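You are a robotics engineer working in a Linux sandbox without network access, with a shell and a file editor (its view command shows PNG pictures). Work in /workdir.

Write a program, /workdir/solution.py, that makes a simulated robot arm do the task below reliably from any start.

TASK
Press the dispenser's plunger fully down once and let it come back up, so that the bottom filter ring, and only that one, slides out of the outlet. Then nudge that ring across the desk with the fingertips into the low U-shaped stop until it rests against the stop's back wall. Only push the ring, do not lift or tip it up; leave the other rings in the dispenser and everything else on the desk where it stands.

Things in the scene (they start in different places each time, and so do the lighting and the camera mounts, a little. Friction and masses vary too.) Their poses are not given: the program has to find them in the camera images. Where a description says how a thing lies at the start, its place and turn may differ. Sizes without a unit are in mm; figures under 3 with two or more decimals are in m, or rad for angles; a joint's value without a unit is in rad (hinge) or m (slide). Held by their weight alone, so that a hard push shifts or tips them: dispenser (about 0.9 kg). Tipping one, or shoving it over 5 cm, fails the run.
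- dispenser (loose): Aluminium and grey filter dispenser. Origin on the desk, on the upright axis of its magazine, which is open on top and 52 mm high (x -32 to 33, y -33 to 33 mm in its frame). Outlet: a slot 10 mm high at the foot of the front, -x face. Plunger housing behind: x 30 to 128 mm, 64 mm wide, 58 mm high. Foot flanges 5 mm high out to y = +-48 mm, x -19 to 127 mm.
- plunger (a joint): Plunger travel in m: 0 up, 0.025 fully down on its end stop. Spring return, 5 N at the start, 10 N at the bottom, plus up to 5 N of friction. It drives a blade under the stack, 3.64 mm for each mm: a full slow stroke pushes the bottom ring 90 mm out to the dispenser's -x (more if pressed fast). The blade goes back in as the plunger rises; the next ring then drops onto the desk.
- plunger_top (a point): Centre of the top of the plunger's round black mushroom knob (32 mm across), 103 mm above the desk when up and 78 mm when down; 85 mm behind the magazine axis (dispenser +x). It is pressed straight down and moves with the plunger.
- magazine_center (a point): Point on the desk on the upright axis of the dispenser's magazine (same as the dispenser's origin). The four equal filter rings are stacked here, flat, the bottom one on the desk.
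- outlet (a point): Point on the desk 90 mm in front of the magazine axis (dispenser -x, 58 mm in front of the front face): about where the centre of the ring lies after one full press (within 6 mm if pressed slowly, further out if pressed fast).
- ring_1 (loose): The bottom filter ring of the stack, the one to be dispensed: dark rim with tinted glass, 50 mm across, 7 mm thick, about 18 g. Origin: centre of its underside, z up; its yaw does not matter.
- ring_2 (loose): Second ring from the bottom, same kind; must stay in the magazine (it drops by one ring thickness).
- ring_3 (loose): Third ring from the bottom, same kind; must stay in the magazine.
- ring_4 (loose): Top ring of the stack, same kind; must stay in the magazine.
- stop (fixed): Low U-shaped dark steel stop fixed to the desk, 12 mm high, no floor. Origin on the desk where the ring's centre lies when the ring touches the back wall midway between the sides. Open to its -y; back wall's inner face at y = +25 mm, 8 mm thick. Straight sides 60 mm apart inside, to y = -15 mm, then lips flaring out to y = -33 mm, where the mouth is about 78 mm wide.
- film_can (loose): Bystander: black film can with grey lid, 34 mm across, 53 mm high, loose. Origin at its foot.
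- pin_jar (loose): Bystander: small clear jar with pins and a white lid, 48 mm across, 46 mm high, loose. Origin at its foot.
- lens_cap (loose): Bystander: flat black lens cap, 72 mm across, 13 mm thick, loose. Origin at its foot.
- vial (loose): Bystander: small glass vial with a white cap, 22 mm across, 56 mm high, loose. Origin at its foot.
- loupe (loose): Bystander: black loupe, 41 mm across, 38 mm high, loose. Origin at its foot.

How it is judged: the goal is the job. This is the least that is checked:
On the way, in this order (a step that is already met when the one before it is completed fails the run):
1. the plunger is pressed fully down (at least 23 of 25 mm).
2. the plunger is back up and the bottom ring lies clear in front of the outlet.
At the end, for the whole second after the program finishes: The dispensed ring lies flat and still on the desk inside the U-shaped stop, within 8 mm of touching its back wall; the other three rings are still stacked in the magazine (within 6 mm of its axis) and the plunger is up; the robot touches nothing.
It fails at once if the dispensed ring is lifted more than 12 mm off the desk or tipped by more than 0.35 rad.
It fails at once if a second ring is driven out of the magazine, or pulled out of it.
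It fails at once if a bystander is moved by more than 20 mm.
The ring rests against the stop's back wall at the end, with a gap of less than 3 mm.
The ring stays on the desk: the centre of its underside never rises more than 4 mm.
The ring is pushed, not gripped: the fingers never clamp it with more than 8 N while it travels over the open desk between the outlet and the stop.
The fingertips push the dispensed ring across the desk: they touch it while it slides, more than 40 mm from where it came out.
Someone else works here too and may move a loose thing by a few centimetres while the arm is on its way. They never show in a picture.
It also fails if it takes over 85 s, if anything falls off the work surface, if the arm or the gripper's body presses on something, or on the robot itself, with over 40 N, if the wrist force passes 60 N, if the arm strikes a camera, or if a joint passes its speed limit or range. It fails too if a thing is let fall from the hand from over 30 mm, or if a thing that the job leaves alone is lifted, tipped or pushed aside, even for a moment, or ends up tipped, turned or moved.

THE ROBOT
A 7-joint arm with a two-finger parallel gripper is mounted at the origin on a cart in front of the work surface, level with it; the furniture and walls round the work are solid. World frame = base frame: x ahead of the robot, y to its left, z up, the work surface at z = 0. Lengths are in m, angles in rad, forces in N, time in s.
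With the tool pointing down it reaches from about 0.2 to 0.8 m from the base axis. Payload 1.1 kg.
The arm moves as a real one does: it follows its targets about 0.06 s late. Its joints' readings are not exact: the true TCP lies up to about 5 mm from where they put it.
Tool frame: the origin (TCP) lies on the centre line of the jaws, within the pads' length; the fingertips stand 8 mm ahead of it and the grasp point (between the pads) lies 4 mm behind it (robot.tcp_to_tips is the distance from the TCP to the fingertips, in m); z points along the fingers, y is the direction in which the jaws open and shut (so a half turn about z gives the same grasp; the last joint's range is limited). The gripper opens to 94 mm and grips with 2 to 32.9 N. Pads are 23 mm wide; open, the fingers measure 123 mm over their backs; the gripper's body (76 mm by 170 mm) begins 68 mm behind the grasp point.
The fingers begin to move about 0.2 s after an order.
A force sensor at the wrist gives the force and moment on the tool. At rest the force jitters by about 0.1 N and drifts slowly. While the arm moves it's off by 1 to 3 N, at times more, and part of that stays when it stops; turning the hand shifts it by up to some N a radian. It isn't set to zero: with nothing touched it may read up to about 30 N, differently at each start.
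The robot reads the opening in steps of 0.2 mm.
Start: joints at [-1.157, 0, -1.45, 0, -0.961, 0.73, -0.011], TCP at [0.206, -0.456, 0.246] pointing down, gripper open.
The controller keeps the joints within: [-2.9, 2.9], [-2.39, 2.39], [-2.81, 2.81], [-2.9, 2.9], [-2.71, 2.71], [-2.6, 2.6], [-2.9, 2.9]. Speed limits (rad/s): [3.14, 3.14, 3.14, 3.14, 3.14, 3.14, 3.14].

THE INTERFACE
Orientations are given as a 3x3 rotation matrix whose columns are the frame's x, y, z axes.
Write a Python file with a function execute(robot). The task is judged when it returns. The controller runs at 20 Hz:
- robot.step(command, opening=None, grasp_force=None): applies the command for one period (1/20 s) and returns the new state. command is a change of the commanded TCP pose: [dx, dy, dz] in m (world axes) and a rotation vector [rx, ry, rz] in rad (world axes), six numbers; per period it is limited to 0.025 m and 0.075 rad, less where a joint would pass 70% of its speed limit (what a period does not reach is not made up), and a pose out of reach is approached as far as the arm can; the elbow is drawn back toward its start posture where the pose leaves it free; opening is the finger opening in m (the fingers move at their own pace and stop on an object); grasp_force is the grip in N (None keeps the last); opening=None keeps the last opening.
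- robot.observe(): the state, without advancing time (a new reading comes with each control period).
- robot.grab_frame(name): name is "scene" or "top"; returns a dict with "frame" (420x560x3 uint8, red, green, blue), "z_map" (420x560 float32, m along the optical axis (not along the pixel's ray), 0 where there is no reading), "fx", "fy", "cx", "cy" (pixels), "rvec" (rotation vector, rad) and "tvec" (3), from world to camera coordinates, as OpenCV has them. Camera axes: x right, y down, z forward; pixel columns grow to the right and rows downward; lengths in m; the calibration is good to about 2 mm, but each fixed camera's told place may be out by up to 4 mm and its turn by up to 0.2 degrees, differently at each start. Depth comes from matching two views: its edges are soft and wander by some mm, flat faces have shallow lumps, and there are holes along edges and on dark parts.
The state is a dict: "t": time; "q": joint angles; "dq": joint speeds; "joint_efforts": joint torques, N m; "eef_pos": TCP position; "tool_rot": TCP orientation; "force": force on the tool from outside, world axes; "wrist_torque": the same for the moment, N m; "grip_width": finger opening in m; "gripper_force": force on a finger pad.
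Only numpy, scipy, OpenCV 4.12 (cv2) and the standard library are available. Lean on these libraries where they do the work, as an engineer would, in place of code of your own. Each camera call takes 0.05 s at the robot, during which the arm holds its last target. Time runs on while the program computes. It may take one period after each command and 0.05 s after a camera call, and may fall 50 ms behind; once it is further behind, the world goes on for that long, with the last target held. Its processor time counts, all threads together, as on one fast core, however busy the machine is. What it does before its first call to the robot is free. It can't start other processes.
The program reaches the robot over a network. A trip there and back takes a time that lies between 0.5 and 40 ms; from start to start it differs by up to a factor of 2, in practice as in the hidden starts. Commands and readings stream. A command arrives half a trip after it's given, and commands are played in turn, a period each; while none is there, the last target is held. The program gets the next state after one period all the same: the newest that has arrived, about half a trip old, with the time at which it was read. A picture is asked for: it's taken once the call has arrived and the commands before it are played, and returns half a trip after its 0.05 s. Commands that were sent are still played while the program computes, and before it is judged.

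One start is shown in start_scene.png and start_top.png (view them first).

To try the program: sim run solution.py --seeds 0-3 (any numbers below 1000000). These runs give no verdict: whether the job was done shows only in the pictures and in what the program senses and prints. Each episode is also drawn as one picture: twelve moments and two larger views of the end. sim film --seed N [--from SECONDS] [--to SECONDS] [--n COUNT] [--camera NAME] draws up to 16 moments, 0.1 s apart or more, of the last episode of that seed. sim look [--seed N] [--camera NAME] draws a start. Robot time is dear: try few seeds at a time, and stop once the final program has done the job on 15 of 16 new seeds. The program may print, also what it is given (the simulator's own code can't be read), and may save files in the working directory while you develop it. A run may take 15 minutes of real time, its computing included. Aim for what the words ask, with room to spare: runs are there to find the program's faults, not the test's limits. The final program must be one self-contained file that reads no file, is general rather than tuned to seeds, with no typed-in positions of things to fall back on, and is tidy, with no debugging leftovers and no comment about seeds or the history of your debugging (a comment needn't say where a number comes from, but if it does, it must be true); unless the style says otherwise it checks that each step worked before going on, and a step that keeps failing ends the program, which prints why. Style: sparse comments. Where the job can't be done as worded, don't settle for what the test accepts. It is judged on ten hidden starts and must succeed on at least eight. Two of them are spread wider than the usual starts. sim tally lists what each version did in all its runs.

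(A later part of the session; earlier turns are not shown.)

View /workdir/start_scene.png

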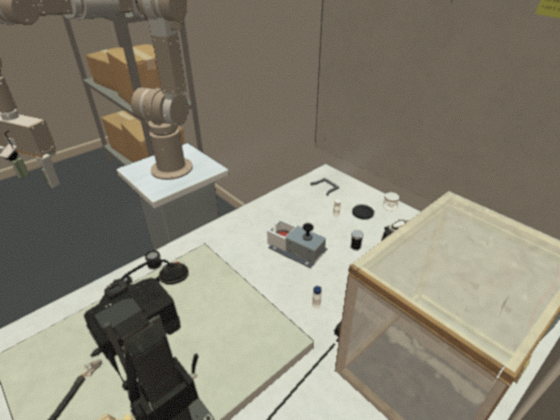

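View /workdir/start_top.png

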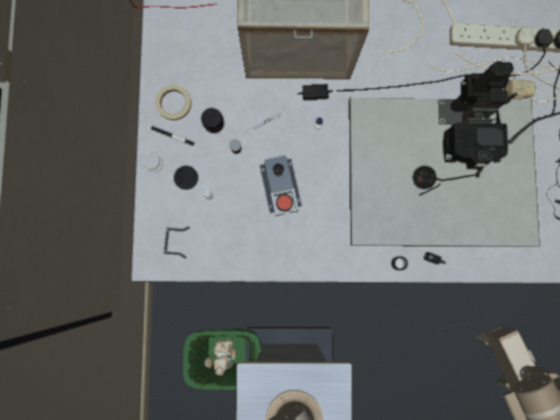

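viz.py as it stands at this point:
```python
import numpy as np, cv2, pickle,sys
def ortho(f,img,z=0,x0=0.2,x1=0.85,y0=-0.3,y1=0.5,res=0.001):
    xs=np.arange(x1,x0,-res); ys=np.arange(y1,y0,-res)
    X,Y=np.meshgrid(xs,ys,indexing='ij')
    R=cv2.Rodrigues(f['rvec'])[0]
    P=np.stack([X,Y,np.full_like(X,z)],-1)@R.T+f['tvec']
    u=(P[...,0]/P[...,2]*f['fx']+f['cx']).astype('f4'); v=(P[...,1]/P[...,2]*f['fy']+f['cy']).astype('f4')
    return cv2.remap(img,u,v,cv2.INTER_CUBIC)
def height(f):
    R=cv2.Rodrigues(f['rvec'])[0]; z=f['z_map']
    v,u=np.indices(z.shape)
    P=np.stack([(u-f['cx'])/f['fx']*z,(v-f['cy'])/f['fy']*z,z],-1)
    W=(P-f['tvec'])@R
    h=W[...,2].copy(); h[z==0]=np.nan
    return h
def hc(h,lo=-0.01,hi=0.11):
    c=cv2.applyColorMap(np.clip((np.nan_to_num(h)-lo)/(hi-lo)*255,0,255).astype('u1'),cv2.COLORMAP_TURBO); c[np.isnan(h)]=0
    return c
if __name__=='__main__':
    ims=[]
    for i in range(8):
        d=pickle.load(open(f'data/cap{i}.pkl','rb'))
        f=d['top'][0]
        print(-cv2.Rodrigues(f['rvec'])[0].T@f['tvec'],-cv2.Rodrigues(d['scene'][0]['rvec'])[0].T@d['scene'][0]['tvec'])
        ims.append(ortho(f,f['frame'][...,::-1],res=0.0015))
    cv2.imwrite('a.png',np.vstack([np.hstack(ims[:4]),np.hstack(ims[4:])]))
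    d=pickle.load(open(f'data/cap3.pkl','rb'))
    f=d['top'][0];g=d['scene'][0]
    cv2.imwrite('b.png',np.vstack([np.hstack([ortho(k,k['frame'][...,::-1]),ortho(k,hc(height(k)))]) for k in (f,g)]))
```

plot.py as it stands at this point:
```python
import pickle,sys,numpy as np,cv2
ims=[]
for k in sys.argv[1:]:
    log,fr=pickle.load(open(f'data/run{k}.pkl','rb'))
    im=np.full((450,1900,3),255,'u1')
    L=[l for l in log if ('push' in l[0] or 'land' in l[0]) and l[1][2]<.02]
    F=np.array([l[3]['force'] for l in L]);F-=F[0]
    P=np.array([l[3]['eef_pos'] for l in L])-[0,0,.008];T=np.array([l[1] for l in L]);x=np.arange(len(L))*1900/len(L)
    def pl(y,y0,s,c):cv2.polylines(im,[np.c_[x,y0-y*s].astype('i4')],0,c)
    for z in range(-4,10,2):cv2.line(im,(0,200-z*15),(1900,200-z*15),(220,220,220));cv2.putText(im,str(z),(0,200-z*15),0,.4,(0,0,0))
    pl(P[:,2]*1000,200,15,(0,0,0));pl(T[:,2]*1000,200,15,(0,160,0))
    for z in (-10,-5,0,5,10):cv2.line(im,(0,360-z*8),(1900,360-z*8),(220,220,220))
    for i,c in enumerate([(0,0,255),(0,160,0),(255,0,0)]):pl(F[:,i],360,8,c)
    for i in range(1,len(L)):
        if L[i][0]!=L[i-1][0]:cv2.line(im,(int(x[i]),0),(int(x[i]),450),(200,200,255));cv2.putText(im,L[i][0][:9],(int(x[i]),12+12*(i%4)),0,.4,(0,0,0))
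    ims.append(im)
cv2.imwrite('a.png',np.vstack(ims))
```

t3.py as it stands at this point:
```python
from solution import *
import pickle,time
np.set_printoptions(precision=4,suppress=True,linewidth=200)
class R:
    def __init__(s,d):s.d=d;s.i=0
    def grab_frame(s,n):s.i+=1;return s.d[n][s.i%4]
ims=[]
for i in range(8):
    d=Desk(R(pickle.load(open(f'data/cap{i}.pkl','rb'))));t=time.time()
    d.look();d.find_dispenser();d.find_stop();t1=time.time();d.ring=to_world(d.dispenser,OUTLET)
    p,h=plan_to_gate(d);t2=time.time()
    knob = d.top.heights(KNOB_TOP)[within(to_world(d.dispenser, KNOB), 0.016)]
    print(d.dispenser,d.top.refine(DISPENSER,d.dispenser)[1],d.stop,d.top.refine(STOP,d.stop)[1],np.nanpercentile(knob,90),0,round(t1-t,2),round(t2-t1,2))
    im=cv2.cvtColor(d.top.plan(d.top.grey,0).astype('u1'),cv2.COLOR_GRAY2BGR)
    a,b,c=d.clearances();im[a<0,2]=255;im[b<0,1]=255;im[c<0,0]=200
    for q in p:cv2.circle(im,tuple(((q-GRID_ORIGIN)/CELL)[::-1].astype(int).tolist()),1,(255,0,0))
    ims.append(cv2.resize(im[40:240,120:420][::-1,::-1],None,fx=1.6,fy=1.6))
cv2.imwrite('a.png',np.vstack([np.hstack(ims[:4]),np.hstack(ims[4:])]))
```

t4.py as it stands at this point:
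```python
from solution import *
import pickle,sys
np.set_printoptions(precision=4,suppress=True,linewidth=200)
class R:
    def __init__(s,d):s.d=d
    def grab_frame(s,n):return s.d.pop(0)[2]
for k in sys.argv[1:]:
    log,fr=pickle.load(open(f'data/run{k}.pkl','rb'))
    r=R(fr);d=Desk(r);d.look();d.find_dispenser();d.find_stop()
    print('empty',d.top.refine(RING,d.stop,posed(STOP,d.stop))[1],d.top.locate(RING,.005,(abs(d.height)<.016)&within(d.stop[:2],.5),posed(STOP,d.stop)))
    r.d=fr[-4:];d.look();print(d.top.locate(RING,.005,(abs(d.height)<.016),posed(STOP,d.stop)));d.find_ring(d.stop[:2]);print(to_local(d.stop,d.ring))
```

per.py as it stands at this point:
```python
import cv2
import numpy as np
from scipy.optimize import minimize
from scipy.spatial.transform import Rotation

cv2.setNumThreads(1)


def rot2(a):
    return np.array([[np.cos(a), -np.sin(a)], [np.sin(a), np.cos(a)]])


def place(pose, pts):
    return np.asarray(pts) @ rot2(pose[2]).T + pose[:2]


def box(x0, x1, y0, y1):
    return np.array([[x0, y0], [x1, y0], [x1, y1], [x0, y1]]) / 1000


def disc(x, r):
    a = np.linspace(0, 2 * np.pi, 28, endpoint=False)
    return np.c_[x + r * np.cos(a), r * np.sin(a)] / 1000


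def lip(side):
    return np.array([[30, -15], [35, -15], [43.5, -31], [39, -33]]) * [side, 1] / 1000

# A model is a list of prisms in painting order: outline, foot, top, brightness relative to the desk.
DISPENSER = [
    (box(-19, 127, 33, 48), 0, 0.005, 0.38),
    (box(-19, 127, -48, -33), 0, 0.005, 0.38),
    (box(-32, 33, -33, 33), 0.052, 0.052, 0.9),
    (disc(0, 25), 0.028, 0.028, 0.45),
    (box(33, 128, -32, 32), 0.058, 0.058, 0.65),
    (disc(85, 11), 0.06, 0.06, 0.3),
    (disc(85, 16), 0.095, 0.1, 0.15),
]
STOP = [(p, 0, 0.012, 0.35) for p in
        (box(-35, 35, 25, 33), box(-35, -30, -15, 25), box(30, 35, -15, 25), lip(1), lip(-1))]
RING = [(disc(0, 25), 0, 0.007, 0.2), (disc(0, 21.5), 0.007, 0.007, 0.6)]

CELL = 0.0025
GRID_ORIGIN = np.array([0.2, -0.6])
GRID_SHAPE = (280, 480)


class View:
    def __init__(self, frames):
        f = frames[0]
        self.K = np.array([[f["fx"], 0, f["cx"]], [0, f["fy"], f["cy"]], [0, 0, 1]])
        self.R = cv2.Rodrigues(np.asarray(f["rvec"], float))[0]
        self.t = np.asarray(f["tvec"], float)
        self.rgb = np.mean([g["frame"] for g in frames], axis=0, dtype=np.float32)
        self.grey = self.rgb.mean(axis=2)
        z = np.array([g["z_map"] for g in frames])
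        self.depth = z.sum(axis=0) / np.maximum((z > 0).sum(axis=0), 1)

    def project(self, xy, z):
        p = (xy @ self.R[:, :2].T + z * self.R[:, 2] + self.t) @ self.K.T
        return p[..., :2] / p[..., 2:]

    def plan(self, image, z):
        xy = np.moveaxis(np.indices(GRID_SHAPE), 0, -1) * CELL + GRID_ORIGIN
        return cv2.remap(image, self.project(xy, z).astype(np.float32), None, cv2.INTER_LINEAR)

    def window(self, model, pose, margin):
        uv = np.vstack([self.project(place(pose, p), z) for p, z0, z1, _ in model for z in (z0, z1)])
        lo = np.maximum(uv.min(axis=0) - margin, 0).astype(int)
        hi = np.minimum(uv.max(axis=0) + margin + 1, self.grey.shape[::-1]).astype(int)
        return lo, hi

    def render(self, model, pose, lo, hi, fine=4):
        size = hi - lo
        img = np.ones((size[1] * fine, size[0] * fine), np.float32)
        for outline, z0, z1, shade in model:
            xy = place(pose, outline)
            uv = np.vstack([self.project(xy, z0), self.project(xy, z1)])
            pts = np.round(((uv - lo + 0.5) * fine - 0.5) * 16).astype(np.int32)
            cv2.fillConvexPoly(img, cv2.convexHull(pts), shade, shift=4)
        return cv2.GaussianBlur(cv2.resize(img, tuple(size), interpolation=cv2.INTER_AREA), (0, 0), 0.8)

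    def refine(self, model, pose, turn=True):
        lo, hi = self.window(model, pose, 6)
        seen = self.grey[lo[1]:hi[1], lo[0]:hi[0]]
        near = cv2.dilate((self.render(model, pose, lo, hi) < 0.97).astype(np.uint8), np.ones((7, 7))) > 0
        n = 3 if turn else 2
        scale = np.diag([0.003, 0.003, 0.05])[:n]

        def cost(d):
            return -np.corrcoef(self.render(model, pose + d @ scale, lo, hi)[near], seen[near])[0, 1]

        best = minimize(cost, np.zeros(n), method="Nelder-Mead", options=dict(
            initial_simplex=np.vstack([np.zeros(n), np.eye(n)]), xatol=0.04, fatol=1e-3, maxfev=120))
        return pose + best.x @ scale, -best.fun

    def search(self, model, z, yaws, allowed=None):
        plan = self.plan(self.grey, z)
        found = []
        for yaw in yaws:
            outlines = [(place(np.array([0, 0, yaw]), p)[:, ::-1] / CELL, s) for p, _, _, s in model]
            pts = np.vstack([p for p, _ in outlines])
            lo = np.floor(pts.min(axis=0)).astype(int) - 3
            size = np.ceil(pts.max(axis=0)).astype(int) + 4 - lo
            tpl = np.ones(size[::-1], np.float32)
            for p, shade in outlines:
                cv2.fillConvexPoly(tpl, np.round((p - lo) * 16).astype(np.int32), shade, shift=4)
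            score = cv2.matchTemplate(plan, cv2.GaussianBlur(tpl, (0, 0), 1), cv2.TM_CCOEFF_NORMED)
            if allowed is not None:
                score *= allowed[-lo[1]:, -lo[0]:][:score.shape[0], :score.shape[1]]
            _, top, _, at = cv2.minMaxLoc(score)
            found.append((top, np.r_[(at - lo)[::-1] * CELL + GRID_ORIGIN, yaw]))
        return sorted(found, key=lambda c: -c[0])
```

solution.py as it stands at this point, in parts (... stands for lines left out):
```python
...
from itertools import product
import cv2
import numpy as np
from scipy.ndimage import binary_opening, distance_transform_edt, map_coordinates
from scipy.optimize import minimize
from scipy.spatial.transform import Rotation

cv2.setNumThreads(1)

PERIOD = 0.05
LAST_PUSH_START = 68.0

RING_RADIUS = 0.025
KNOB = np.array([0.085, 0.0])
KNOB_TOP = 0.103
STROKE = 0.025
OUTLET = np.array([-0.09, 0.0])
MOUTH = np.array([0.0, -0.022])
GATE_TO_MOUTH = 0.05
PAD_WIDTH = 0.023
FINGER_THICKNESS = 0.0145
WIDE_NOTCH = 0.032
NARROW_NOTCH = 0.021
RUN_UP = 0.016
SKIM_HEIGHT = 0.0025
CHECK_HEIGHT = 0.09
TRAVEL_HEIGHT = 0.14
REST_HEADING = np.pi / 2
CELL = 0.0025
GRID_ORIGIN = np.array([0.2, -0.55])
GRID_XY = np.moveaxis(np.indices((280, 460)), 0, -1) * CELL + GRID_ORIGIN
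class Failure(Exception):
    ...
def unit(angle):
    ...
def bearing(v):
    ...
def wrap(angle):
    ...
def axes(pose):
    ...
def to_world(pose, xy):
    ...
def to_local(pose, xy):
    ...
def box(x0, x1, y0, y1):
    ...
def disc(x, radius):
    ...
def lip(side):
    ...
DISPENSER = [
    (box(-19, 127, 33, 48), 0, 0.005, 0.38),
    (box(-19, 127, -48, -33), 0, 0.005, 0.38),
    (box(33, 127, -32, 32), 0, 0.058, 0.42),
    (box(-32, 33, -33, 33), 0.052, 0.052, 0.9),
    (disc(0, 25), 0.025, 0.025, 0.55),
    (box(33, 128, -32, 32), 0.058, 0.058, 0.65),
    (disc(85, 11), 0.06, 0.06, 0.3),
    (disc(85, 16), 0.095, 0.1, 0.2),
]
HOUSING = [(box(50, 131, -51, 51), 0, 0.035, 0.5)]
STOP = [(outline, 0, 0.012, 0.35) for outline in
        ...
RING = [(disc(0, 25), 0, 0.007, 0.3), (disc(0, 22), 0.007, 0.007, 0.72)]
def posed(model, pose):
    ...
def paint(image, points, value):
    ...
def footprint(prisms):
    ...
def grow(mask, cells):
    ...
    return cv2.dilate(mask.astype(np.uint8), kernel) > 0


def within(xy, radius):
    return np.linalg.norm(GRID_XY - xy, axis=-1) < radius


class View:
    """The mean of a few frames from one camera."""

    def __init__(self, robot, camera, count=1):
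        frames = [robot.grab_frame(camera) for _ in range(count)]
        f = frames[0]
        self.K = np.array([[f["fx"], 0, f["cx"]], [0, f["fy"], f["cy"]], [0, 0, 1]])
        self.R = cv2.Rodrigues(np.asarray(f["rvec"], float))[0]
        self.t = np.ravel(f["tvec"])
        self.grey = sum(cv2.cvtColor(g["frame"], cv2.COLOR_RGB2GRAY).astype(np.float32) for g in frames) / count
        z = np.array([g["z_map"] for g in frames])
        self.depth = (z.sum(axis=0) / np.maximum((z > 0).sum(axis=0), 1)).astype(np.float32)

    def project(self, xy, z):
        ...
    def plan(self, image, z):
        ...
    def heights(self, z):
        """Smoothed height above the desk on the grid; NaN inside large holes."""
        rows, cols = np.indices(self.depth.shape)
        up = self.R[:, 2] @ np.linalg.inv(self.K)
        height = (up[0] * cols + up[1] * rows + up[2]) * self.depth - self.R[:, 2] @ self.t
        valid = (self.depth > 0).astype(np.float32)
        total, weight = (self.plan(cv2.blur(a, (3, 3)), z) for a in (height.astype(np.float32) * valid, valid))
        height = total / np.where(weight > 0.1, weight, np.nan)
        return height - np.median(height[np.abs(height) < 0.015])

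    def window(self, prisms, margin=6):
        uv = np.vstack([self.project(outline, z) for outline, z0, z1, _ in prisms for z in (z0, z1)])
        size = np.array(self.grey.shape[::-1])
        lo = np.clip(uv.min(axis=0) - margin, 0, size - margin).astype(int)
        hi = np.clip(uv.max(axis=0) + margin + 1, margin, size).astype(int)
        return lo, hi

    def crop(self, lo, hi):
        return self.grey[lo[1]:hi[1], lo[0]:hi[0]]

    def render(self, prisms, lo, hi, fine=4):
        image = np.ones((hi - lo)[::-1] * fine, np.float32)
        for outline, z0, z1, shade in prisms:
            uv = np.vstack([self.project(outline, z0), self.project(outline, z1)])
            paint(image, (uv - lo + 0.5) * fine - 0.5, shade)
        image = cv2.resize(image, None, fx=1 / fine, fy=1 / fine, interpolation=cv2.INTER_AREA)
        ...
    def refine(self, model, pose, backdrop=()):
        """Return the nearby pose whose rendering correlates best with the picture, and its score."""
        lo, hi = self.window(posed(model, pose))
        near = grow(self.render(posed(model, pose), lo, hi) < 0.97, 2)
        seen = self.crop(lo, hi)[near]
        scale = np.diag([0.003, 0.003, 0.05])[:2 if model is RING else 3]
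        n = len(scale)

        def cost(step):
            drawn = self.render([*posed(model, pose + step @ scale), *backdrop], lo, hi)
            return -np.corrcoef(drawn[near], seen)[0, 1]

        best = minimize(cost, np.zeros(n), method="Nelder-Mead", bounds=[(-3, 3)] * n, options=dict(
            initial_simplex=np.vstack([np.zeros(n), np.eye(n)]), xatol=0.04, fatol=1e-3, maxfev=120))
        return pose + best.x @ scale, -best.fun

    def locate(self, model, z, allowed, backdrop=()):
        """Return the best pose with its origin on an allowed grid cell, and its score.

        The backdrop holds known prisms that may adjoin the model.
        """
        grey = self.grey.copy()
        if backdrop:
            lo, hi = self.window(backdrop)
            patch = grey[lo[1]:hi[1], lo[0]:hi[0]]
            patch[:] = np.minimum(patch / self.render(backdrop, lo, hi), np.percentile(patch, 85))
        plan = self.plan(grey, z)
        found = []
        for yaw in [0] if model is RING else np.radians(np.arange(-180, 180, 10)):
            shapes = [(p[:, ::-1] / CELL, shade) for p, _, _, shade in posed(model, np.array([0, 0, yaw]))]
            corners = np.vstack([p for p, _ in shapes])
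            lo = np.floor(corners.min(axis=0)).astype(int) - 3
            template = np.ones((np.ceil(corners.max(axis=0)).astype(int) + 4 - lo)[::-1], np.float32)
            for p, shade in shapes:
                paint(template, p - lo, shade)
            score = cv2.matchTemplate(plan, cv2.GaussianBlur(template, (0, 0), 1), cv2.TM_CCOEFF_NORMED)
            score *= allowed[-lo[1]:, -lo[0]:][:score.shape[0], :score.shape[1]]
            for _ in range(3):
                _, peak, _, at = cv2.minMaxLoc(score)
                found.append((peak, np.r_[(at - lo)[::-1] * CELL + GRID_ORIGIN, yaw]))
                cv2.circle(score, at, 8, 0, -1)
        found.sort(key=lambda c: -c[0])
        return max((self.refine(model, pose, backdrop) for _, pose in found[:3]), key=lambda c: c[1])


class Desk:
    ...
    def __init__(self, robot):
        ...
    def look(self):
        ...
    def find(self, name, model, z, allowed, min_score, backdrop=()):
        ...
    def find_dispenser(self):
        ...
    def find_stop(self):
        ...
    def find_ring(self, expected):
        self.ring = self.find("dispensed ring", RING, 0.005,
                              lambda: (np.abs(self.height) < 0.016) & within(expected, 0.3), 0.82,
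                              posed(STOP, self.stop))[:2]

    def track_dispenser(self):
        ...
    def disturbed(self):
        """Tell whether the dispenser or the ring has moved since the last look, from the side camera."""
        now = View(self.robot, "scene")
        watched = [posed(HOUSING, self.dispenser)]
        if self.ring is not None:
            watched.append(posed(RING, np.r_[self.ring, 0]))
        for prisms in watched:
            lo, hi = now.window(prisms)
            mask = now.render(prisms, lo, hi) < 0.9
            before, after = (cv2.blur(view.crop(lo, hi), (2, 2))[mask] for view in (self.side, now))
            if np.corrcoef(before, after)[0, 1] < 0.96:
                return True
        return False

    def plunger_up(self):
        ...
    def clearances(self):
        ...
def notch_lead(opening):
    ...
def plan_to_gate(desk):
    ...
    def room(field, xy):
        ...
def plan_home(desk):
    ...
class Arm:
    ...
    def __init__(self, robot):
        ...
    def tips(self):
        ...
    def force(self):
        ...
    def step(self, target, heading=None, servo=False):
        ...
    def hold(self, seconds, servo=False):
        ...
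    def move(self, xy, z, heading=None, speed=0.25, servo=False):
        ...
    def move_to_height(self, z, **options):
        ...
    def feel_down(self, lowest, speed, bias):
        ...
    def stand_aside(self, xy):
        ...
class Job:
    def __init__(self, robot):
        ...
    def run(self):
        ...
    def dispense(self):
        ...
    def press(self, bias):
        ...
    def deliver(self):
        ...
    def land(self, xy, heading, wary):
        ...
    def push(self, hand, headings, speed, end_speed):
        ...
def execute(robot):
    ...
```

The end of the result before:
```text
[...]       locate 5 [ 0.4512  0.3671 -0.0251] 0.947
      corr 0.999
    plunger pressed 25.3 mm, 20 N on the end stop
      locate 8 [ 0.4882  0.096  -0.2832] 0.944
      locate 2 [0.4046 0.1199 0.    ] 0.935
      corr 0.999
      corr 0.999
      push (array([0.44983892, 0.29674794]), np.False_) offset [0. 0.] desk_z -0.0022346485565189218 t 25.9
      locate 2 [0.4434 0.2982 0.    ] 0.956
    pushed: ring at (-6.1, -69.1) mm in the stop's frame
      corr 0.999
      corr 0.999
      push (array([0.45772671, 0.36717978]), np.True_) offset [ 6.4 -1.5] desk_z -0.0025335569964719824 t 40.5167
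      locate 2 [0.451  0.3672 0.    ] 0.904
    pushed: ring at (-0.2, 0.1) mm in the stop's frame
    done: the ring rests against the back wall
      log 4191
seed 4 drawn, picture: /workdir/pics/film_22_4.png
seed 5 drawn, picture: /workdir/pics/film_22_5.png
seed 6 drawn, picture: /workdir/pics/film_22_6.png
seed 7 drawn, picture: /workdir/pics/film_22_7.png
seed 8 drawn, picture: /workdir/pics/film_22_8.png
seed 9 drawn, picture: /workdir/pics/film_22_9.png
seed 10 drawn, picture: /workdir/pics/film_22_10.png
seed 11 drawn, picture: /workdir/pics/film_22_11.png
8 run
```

```bash
cd /workdir; cat > v6.py <<'E'
from viz import *
ims=[]
for k in sys.argv[1:]:
    log,fr=pickle.load(open(f'data/run{k}.pkl','rb'))
    T=[f for n,t,f in fr if n=='top']
    g=lambda f:cv2.cvtColor(ortho(f,f['frame'],0,.3,.95,-.3,.5,.0017),cv2.COLOR_RGB2GRAY)
    ims.append(np.dstack([g(T[0]),g(T[3]),g(T[-1])]))
cv2.imwrite('b.png',np.vstack([np.hstack(ims[i:i+4]) for i in range(0,len(ims),4)]))
E
python3 v6.py 12086 3026 10420 298 2565 1646 1089 735 6031 5410 7167 4191; python3 plot.py 2565 1089 5410 4191; sim tally
```

View /workdir/b.png

View /workdir/a.png

```text
version 1, cap.py: 8 runs, on seeds 0-7; peak wrist force 0 N, highest fall 0 mm, largest shift of a thing to be left alone 0 mm
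version 2, exp.py: 2 runs, on seeds 0-1; peak wrist force 30 N, highest fall 1 mm, largest shift of a thing to be left alone 0 mm
version 3, dev.py: 4 runs, on seeds 0-3; peak wrist force 23 N, highest fall 1 mm, largest shift of a thing to be left alone 0 mm
version 4, dev.py: 8 runs, on seeds 4-11; peak wrist force 25 N, highest fall 1 mm, largest shift of a thing to be left alone 0 mm
The program as it stands hasn't run.
```

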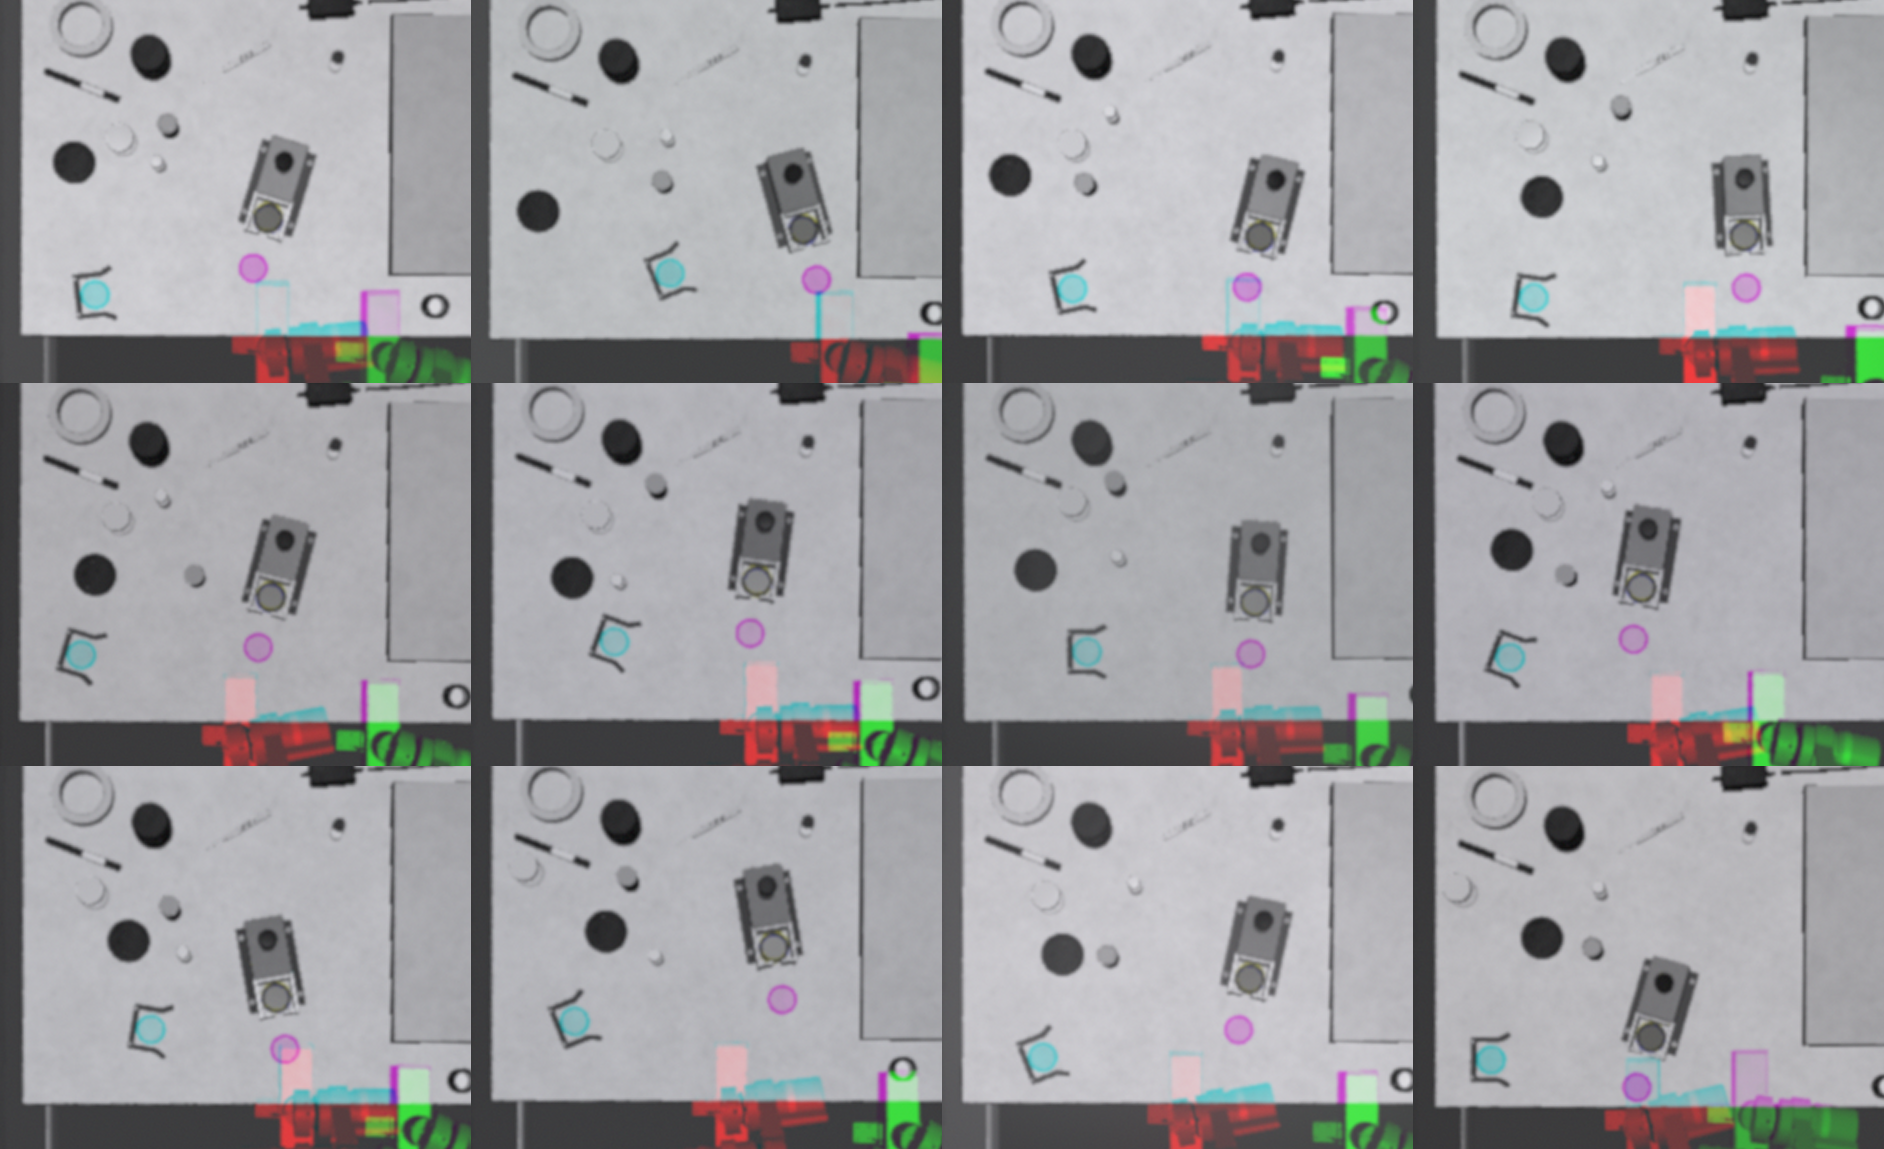

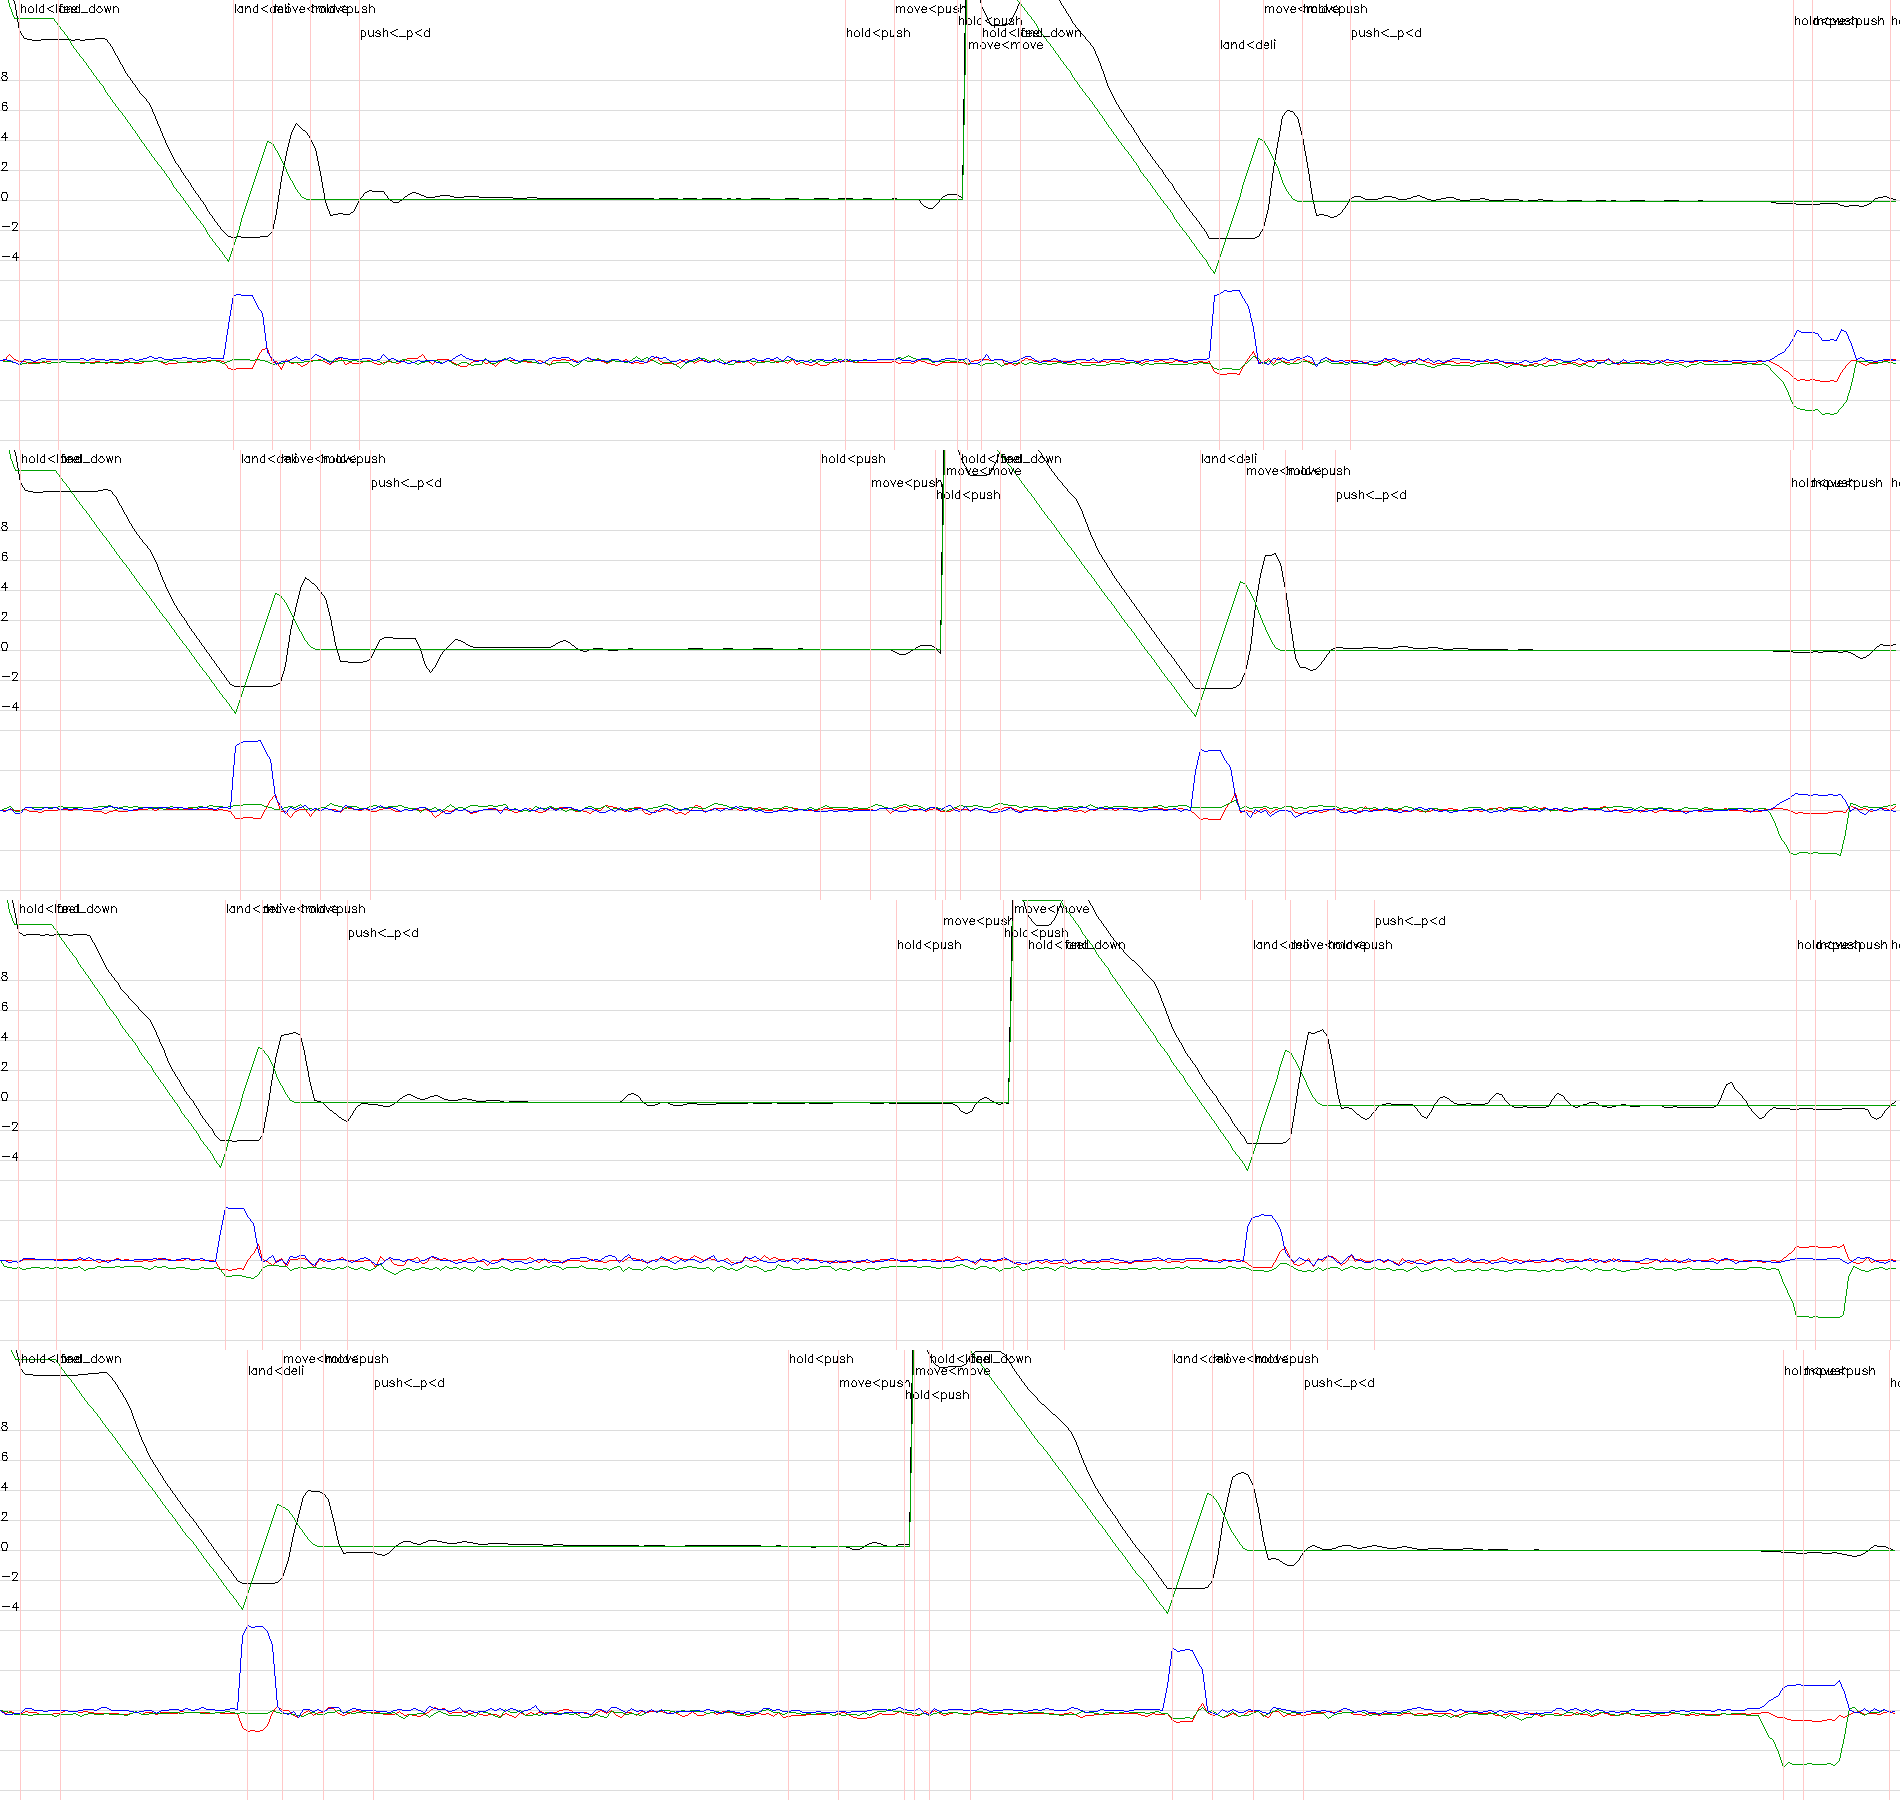

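```bash
cd /workdir; cp solution.py old.py; python3 - <<'E'
s=open('solution.py').read()
def rep(a,b):
    global s
    assert s.count(a)==1,a
    s=s.replace(a,b)
rep("LAST_PUSH_START = 68.0","LAST_PUSH_START = 67.0")
rep("""        self.depth = (z.sum(axis=0) / np.maximum((z > 0).sum(axis=0), 1)).astype(np.float32)
""","""        depth = z.sum(axis=0) / np.maximum((z > 0).sum(axis=0), 1)
        rows, cols = np.indices(depth.shape)
        up = self.R[:, 2] @ np.linalg.inv(self.K)
        height = (up[0] * cols + up[1] * rows + up[2]) * depth - self.R[:, 2] @ self.t
        self.valid = (depth > 0).astype(np.float32)
        self.height = height.astype(np.float32) * self.valid
        self.off_desk = grow(binary_opening(self.height < -0.03), 5)
""")
rep("""        rows, cols = np.indices(self.depth.shape)
        up = self.R[:, 2] @ np.linalg.inv(self.K)
        height = (up[0] * cols + up[1] * rows + up[2]) * self.depth - self.R[:, 2] @ self.t
        valid = (self.depth > 0).astype(np.float32)
        total, weight = (self.plan(cv2.blur(a, (3, 3)), z) for a in (height.astype(np.float32) * valid, valid))
""","""        total, weight = (self.plan(cv2.blur(a, (3, 3)), z) for a in (self.height, self.valid))
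""")
rep("""    def crop(self, lo, hi):
        return self.grey[lo[1]:hi[1], lo[0]:hi[0]]

""","")
rep("""class View:""","""def crop(image, lo, hi):
    return image[lo[1]:hi[1], lo[0]:hi[0]]


class View:""")
rep("""< 0.97, 2)
        seen = self.crop(lo, hi)[near]
""","""< 0.97, 2) & ~crop(self.off_desk, lo, hi)
        if near.sum() < 100:
            return pose, 0.0
        seen = crop(self.grey, lo, hi)[near]
""")
rep("""        grey = self.grey.copy()
""","""        grey = np.where(self.off_desk, np.median(self.grey[np.abs(self.height) < 0.008]), self.grey)
""")
rep("patch = grey[lo[1]:hi[1], lo[0]:hi[0]]","patch = crop(grey, lo, hi)")
rep("view.crop(lo, hi)","crop(view.grey, lo, hi)")
rep("lambda: (np.abs(self.height) < 0.016) & within(expected, 0.3)","lambda: ~(np.abs(self.height) > 0.016) & within(expected, 0.3)")
open('solution.py','w').write(s)
E
cat > t6.py <<'E'
import solution,old,pickle,numpy as np,cv2,copy
np.set_printoptions(precision=4,suppress=True,linewidth=200)
class R:
    def __init__(s,d):s.d=list(d)
    def grab_frame(s,n):s.d.append(s.d[0]);return s.d.pop(0)[2]
log,fr=pickle.load(open('data/run4191.pkl','rb'))
print([(n,round(t)) for n,t,f in fr])
ims=[]
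for k in (0,2,4,5):
    F=copy.deepcopy(fr[5:9])
    for n,t,f in F[:3]:
        v=old.View(R([(0,0,f)]),'top');r=int(v.project(np.array([.378,.12]),0)[1])
        im=f['frame'].astype('f4');ref=fr[0][2]['frame'].astype('f4');desk=ref[r-5,200:270].mean(0)
        if k:
            im[r-k-2:r+12,190:280]*=ref[r-2:r+12+k,190:280]/desk
            f['z_map'][r-k-3:r+12,190:280]=fr[0][2]['z_map'][r-3:r+12+k,190:280]
        f['frame']=im.clip(0,255).astype('u1')
    ims.append(cv2.resize(f['frame'][r-40:r+15,215:285,::-1],None,fx=5,fy=5))
    for m in (old,solution):
        d=m.Desk(R(fr[:4]));d.look();d.find_dispenser();d.find_stop();d.robot=R(F);d.look()
        try:
            d.find_ring(np.array([.4,.12]));print(k,m.__name__,d.ring,d.top.refine(m.RING,np.r_[d.ring,0])[1],m.plan_to_gate(d)[1][0])
        except m.Failure as e:print(k,m.__name__,e)
cv2.imwrite('a.png',np.hstack(ims))
# would a 10 mm shift be noticed by the side camera?
m=solution
for k in (4191,1089,5410):
    log,fr=pickle.load(open(f'data/run{k}.pkl','rb'))
    d=m.Desk(R(fr[:4]));d.look();d.find_dispenser();out=[]
    for a in range(8):
        f=copy.deepcopy(fr[4][2]);s=d.side.project(d.dispenser[:2]+.008*m.unit(a*np.pi/4),0)-d.side.project(d.dispenser[:2],0)
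        f['frame']=cv2.warpAffine(f['frame'],np.array([[1,0,s[0]],[0,1,s[1]]]),(560,420));d.robot=R([(0,0,f)]);out.append(d.disturbed())
    print(out)
E
python3 t6.py; python3 t3.py; python3 t4.py 12086 3026 4191 7167
```

```text
[('top', 0), ('top', 0), ('top', 0), ('scene', 0), ('scene', 6), ('top', 14), ('top', 14), ('top', 14), ('scene', 14), ('scene', 16), ('top', 28), ('top', 28), ('top', 28), ('scene', 28), ('scene', 30), ('top', 43), ('top', 43), ('top', 43), ('scene', 43)]
0 old [0.4046 0.1199] 0.9335366122294417 1.31798068291211
0 solution [0.4044 0.1197] 0.964135434835823 1.3172449806278888
2 old [0.4038 0.1199] 0.6198785262063038 1.3134379595729864
2 solution [0.4044 0.1199] 0.9652376494198642 1.3170393325866263
4 old cannot find the dispensed ring (best match 0.69)
4 solution [0.4037 0.12  ] 0.9671738168260111 1.3131554973375263
5 old cannot find the dispensed ring (best match 0.69)
5 solution [0.4037 0.12  ] 0.9689754483221911 1.310320194745738
[True, True, True, True, True, True, True, True]
[True, True, True, True, True, True, True, True]
[True, True, True, True, True, True, True, True]
[ 0.5585 -0.0644  0.2769] 0.9121696084341566 [0.4865 0.1619 0.3777] 0.9509558603069769 0.099534325 0 0.73 0.11
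[ 0.5484 -0.0617  0.0557] 0.9253399983188432 [ 0.4442  0.2949 -0.1495] 0.9459250807441968 0.10086262 0 0.57 0.1
[ 0.5473 -0.0388 -0.2479] 0.9305466920099676 [0.4591 0.2778 0.2202] 0.9483850569264973 0.09831639 0 0.59 0.11
[ 0.5782  0.0452 -0.291 ] 0.9363529960485089 [0.4495 0.3383 0.1157] 0.9398765976091505 0.09993918 0 0.7 0.12
[ 0.5764 -0.0305 -0.072 ] 0.9250446583309557 [ 0.4935  0.2531 -0.0002] 0.9510926131504254 0.09804 0 0.7 0.14
[ 0.6007  0.1122 -0.165 ] 0.9156516224523596 [ 0.4848  0.3341 -0.3627] 0.9540138568266125 0.09785991 0 0.74 0.13
[ 0.6107  0.0147 -0.1261] 0.8905555792239517 [ 0.5111  0.2561 -0.3475] 0.9544916107743989 0.10006964 0 0.74 0.13
[ 0.5849  0.0402 -0.2571] 0.9400328303873963 [ 0.489   0.3615 -0.3003] 0.9488312448321565 0.0982539 0 0.77 0.14
empty 0.7040524464960742 (array([0.6764, 0.3734, 0.    ]), np.float64(0.5781186619288922))
(array([0.4498, 0.3382, 0.    ]), np.float64(0.9412108635083413))
[ 0.0004 -0.0001]
empty 0.720304660387924 (array([0.4717, 0.2121, 0.    ]), np.float64(0.6241092037849835))
(array([0.4863, 0.1619, 0.    ]), np.float64(0.9169749932900768))
[-0.0001 -0.    ]
empty 0.7262631575747153 (array([0.6593, 0.282 , 0.    ]), np.float64(0.5743688284738467))
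(array([0.451 , 0.3672, 0.    ]), np.float64(0.9044706828289105))
[-0.0002  0.0001]
empty 0.695962125456557 (array([0.6318, 0.2963, 0.    ]), np.float64(0.5687164062971607))
(array([0.4562, 0.3288, 0.    ]), np.float64(0.9259877358625167))
[-0.0002 -0.0002]
```

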